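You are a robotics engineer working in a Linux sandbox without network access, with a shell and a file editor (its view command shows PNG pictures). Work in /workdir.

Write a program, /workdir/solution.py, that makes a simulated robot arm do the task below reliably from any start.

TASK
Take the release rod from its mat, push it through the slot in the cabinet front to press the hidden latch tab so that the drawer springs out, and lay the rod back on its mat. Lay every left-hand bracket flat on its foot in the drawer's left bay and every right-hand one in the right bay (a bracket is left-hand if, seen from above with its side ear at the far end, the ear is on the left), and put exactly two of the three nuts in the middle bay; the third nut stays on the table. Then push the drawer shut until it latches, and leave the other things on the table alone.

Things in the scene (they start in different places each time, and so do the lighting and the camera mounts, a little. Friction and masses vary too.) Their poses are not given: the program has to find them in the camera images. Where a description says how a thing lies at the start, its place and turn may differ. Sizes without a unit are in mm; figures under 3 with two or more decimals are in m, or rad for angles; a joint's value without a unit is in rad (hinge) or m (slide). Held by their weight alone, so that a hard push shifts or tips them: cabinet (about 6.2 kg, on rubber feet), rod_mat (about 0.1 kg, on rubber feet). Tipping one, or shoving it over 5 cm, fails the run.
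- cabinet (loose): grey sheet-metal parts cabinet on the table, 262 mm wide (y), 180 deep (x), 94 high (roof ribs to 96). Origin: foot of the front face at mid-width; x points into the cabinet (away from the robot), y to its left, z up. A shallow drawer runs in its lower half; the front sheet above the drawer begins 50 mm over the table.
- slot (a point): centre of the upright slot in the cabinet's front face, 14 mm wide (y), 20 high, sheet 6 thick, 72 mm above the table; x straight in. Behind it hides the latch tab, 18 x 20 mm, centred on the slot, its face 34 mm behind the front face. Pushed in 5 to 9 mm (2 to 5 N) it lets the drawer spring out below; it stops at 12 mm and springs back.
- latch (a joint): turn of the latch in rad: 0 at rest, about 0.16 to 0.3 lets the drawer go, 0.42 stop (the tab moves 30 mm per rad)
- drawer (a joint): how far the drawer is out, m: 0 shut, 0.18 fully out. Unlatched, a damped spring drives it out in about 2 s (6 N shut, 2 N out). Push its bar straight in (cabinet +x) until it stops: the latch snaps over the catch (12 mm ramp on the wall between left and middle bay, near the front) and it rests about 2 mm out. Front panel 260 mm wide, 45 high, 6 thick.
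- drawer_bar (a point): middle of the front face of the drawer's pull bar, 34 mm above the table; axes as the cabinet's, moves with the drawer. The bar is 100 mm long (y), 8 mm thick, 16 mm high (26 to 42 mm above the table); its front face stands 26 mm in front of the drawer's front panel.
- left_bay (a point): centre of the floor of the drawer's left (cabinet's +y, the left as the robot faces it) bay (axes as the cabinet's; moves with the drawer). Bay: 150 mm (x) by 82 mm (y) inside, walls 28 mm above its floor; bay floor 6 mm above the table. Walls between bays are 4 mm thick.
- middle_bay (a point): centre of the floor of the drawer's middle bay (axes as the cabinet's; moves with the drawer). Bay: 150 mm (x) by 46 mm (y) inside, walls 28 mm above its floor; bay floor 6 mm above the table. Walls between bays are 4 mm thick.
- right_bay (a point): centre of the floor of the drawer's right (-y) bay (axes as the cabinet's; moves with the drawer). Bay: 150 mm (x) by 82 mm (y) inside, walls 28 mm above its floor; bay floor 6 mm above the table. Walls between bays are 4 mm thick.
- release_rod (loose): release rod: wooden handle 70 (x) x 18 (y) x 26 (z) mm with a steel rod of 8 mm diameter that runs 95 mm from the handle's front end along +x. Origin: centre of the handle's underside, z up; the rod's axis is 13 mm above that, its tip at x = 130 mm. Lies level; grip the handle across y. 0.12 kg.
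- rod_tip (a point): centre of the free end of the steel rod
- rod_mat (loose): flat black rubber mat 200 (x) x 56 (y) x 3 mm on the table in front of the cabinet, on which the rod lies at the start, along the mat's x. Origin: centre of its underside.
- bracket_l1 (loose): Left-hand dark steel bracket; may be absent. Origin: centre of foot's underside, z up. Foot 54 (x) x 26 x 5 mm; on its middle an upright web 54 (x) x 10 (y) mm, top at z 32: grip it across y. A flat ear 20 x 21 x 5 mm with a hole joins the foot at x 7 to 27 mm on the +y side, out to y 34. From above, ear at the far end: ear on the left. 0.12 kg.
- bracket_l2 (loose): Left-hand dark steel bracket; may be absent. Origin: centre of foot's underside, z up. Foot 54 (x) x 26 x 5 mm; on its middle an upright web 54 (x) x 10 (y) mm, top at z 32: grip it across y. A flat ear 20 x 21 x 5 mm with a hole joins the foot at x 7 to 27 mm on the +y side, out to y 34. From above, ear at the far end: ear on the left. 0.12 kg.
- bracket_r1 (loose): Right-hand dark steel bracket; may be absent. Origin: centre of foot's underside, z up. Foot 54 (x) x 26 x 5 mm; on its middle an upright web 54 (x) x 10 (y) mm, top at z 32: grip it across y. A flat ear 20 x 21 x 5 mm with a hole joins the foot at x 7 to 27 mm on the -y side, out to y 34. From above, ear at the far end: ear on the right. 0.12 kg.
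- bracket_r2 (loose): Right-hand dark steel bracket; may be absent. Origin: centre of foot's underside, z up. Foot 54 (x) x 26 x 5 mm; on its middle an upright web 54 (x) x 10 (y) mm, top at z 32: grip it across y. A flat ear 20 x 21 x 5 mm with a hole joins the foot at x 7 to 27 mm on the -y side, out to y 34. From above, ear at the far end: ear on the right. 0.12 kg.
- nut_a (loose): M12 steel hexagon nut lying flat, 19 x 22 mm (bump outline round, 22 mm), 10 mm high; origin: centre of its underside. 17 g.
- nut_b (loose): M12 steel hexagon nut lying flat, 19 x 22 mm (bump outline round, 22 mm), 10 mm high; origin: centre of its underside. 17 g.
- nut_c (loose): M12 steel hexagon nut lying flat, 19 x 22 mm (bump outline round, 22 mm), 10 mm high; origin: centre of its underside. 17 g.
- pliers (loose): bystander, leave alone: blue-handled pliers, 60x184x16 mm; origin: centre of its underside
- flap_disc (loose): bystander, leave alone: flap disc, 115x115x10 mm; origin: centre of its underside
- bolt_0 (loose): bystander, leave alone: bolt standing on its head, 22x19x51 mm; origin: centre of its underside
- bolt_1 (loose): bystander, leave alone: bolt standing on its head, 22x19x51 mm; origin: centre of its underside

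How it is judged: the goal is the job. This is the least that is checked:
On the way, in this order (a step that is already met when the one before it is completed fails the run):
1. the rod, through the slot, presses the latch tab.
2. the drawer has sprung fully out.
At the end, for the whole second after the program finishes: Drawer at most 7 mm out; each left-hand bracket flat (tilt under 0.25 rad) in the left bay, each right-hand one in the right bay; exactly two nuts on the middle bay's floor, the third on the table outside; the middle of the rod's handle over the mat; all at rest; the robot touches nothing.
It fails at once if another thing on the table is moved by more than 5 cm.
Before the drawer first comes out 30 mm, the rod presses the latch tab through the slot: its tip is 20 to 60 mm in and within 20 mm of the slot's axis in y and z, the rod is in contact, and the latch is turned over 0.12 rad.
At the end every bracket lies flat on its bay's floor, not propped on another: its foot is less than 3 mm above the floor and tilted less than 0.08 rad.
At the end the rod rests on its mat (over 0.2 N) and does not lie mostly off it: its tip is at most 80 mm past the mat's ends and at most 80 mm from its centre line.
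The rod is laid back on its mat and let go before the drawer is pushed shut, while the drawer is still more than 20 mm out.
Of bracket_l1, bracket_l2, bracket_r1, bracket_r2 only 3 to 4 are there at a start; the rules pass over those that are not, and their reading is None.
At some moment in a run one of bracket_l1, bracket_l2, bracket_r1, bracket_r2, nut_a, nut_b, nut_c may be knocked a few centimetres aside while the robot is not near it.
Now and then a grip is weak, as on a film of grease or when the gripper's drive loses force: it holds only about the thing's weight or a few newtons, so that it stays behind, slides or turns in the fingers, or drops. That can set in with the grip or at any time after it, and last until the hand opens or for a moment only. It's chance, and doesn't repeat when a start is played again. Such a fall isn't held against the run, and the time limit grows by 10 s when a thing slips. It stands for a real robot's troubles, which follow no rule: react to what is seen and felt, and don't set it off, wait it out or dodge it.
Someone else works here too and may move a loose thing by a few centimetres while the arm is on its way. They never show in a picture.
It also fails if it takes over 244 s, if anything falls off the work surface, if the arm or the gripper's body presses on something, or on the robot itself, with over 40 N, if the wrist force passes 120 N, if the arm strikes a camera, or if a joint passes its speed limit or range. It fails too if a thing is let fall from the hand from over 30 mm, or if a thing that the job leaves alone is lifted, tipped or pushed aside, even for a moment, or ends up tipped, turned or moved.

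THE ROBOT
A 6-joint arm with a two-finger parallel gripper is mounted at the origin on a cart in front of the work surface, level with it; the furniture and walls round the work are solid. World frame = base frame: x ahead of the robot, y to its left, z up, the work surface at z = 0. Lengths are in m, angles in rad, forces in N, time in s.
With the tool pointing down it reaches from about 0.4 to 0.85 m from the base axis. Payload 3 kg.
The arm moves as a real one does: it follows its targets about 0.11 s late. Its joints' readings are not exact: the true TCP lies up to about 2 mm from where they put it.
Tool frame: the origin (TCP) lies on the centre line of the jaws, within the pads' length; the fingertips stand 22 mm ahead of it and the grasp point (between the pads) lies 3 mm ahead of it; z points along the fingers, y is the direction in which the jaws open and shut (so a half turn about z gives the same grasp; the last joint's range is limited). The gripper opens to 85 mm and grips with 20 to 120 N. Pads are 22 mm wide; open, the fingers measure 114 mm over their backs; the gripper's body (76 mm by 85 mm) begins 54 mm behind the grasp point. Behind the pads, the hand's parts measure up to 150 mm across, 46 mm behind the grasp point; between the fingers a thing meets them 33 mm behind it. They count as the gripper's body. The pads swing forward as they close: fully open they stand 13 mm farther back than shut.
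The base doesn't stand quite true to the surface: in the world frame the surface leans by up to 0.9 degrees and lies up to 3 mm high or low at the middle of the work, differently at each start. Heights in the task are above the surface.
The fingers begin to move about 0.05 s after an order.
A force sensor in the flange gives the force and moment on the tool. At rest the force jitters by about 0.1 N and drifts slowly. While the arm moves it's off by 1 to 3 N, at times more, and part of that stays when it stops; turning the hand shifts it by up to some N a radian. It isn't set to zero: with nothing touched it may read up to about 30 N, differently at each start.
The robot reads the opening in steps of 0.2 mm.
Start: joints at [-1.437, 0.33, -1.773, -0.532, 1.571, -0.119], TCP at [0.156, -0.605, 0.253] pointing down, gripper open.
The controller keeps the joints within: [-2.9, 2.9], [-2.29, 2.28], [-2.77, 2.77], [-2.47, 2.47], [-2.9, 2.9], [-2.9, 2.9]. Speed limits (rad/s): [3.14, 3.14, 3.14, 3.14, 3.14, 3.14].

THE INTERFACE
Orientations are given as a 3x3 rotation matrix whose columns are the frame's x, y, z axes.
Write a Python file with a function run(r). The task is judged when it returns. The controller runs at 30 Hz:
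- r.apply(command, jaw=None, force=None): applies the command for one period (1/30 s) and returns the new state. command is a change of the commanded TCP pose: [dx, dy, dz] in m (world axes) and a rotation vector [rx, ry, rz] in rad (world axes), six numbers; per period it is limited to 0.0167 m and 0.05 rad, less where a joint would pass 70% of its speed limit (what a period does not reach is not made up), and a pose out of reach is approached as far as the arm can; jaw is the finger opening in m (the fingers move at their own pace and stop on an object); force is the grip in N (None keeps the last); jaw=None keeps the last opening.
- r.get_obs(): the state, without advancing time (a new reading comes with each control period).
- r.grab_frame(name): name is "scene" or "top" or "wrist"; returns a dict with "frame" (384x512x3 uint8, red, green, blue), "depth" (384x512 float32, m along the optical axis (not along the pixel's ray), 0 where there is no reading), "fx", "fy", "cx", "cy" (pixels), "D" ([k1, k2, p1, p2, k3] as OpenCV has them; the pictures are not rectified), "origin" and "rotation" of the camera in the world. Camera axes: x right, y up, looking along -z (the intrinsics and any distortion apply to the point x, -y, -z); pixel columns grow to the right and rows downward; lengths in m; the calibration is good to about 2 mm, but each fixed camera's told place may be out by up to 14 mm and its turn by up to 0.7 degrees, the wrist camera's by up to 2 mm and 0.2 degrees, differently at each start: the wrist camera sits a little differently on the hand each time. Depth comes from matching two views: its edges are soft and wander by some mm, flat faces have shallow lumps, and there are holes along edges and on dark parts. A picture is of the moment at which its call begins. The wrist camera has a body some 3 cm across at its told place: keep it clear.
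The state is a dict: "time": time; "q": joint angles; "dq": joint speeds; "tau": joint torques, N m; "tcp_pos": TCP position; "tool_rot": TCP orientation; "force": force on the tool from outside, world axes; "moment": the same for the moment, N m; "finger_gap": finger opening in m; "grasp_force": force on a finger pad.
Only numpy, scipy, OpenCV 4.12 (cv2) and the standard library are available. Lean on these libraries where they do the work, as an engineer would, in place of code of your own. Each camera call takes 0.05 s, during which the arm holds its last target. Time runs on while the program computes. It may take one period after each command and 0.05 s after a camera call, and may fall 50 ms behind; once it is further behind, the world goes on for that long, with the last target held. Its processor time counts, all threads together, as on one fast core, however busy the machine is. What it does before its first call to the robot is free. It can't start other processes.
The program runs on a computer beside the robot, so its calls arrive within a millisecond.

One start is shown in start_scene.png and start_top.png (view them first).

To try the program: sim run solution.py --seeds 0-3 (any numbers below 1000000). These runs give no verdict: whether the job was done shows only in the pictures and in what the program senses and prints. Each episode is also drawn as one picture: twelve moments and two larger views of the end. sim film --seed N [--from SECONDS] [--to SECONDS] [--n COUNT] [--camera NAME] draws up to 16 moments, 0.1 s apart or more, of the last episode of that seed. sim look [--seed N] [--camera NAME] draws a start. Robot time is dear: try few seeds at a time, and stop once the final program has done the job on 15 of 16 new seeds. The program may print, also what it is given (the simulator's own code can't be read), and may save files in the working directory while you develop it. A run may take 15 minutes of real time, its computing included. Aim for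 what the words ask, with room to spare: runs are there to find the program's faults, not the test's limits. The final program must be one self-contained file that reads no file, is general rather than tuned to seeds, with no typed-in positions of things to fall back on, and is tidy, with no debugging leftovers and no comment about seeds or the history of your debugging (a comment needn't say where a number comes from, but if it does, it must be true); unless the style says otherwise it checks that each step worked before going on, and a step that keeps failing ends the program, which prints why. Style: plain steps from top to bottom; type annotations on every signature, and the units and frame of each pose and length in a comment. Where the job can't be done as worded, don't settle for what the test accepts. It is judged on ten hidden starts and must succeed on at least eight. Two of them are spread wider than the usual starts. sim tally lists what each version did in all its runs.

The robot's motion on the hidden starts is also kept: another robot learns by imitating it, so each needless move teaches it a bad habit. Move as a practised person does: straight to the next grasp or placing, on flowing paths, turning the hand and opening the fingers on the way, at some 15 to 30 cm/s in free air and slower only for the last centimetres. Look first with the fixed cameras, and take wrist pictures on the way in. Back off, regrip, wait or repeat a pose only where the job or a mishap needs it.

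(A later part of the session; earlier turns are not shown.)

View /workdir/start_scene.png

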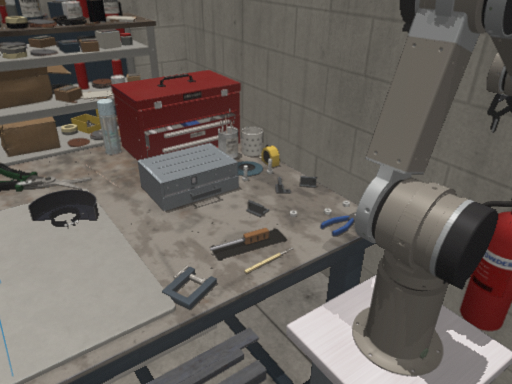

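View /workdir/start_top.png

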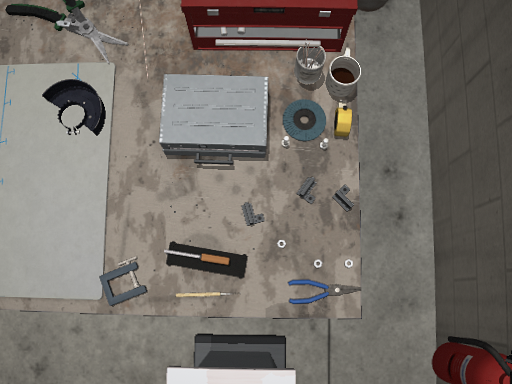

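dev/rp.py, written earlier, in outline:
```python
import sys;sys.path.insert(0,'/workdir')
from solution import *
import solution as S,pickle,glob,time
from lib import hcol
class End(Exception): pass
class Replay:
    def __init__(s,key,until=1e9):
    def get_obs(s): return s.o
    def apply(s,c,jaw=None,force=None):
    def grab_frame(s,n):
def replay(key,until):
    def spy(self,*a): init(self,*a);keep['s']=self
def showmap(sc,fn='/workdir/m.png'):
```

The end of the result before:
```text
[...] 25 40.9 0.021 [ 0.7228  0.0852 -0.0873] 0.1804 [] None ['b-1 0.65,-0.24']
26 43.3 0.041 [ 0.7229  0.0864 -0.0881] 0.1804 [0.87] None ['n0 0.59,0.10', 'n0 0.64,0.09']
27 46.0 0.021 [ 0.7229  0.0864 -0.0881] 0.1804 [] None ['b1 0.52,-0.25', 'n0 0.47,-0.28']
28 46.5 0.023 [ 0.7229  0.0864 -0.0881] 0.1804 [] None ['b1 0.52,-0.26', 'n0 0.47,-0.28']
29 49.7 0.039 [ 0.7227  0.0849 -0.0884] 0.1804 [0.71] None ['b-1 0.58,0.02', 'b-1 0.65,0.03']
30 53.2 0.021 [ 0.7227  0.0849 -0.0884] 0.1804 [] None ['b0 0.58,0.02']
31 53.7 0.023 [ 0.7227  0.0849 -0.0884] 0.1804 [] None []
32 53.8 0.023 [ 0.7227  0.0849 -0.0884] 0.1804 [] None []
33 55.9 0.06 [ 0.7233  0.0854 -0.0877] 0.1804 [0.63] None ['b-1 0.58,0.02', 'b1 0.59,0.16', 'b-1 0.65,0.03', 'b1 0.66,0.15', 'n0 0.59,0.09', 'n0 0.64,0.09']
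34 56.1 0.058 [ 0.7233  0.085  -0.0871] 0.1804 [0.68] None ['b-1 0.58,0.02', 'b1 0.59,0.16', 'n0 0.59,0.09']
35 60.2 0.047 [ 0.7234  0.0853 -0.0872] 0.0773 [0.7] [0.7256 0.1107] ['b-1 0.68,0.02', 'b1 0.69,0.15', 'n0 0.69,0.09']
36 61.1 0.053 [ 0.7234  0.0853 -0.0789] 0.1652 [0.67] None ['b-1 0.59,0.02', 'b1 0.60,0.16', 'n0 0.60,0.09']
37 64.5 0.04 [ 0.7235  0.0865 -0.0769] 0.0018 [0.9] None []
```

```bash
cd /workdir/dev; cat > v8.py <<'E'
from rp import *
log,fr=pickle.load(open('/workdir/data/r_63844.pkl','rb'))
for c,j,o in log[::6]:
    if 29<o['time']<35.5: print(round(o['time'],1),o['tcp_pos'],round(np.arctan2(o['tool_rot'][1,0],o['tool_rot'][0,0]),2))
truth={'64015':0.084,'99519':-0.1015,'90707':None,'63844':None,'52593':-0.088}
ims=[]
for key in truth:
    r=Replay(key);picture=r.frames[0][2]
    points = View(picture, np.eye(4),None).points[::23]
    in_reach = (points[:, 0] > 0.3) & (np.hypot(points[:, 0], points[:, 1]) < 0.9)
    v = View(picture, plane_frame(fit_plane(points[in_reach], (0.05, 0.015, 0.006))[0]),None)
    cab=spot_cabinet(v)
    def edge_score(p):
        pose=cab@frame(p[0],p[1],0,p[2]);s=0
        g=cv2.GaussianBlur(picture['frame'].astype(np.float32),(0,0),0.7)
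        for a,b,n in (((0,-.12),(0,.12),(1,0)),((.18,-.12),(.18,.12),(-1,0)),((.01,.131),(.17,.131),(0,-1)),((.01,-.131),(.17,-.131),(0,1))):
            L=np.linspace([*a,0.094],[*b,0.094],60);d=np.array([*n,0])*0.0025
            s+=np.abs(g.reshape(-1,3)[v.pixels(out_of(pose,L+d))[0]]-g.reshape(-1,3)[v.pixels(out_of(pose,L-d))[0]]).mean()
        return -s
    from scipy.optimize import minimize
    t=time.time();o=minimize(edge_score,[0,0,0],method='Nelder-Mead',options=dict(initial_simplex=[[0,0,0],[.004,0,0],[0,.004,0],[0,0,.03]],xatol=3e-4,fatol=.1))
    g=[g for g in clusters(v.where(between(v.z,0.075,0.11)),3000) if abs(oblong(g)[1]-0.262)<0.04][0]
    m=cv2.morphologyEx(footprint(g),cv2.MORPH_CLOSE,square(5));M=cv2.moments(m,True)
    c=max(cv2.findContours(m,cv2.RETR_EXTERNAL,cv2.CHAIN_APPROX_NONE)[0],key=len)[:,0,::-1];P=np.c_[GRID_CORNER+(c+.5)*CELL,np.full(len(c),0.048)]
    f,_=fit_shape(CABINET*[1,1,1,1,1,9],P,cab,[0,1,3],(0.02,0.02,0.01))
    print(key,truth[key],'rect',numbers(cab)[[0,1,3]],'colour',numbers(cab@frame(o.x[0],o.x[1],0,o.x[2]))[[0,1,3]],o.nfev,'moments',0.5*np.arctan2(-2*M['mu11'],M['mu20']-M['mu02']),'contour',numbers(f)[[0,1,3]])
    ims.append(np.vstack([picture['frame'][40:180,130:290,::-1],hcol(v.z.reshape(384,512),0,0.11,v.depth>0)[40:180,130:290]]))
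cv2.imwrite('../m.png',cv2.resize(np.hstack(ims),None,fx=2.4,fy=2.4))
E
python3 v8.py
```

View /workdir/m.png

```text
29.1 [0.5969 0.0867 0.0324] 1.58
29.3 [0.5971 0.0868 0.032 ] 1.58
29.5 [0.5981 0.0868 0.0361] 1.58
29.7 [0.601  0.0869 0.0746] 1.58
29.9 [0.6002 0.0821 0.1093] 1.6
30.1 [0.6023 0.0409 0.1146] 1.67
30.3 [ 0.6027 -0.013   0.1137] 1.77
30.5 [ 0.6045 -0.0671  0.1158] 1.86
30.7 [ 0.607  -0.1209  0.1157] 1.95
30.9 [ 0.608  -0.1582  0.1149] 2.0
31.1 [ 0.607  -0.1643  0.1111] 1.86
31.3 [ 0.6062 -0.164   0.1064] 1.6
31.5 [ 0.6067 -0.1642  0.103 ] 1.33
31.7 [ 0.6071 -0.1644  0.0996] 1.06
31.9 [ 0.6074 -0.1645  0.0961] 0.79
32.1 [ 0.6076 -0.1646  0.0925] 0.52
32.3 [ 0.6078 -0.1647  0.0889] 0.25
32.5 [ 0.6078 -0.1647  0.0852] -0.03
32.7 [ 0.6078 -0.1647  0.0814] -0.3
32.9 [ 0.6078 -0.1647  0.0776] -0.57
33.1 [ 0.6083 -0.1649  0.0743] -0.83
33.4 [ 0.6085 -0.165   0.0722] -1.0
33.6 [ 0.6095 -0.1654  0.0656] -1.02
33.8 [ 0.6104 -0.1655  0.0463] -1.04
34.0 [ 0.611  -0.1655  0.0321] -1.05
34.2 [ 0.6115 -0.1657  0.0315] -1.06
34.4 [ 0.6115 -0.1657  0.0315] -1.06
34.6 [ 0.6143 -0.1668  0.0585] -1.06
34.8 [ 0.6105 -0.1634  0.0891] -1.02
35.0 [ 0.5946 -0.1263  0.0905] -0.82
35.2 [ 0.5774 -0.0778  0.0907] -0.55
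35.4 [ 0.5599 -0.0291  0.0909] -0.28
64015 0.084 rect [0.697  0.1338 0.0939] colour [0.6949 0.136  0.0955] 72 moments 0.07079711601177774 contour [0.6964 0.134  0.0972]
99519 -0.1015 rect [ 0.7197  0.0657 -0.1098] colour [ 0.7182  0.0684 -0.1042] 55 moments -0.0894166282561657 contour [ 0.7185  0.0663 -0.1005]
90707 None rect [ 0.7109  0.0746 -0.0862] colour [ 0.7083  0.0754 -0.0818] 58 moments -0.10024185304122289 contour [ 0.7094  0.0732 -0.0734]
63844 None rect [ 0.6935  0.0593 -0.0102] colour [0.6908 0.0578 0.0216] 80 moments 0.03963435455168665 contour [0.6925 0.0556 0.0266]
52593 -0.088 rect [ 0.7115  0.0849 -0.0423] colour [ 0.7113  0.0893 -0.0866] 83 moments -0.07042433035197813 contour [ 0.7139  0.0866 -0.0783]
```

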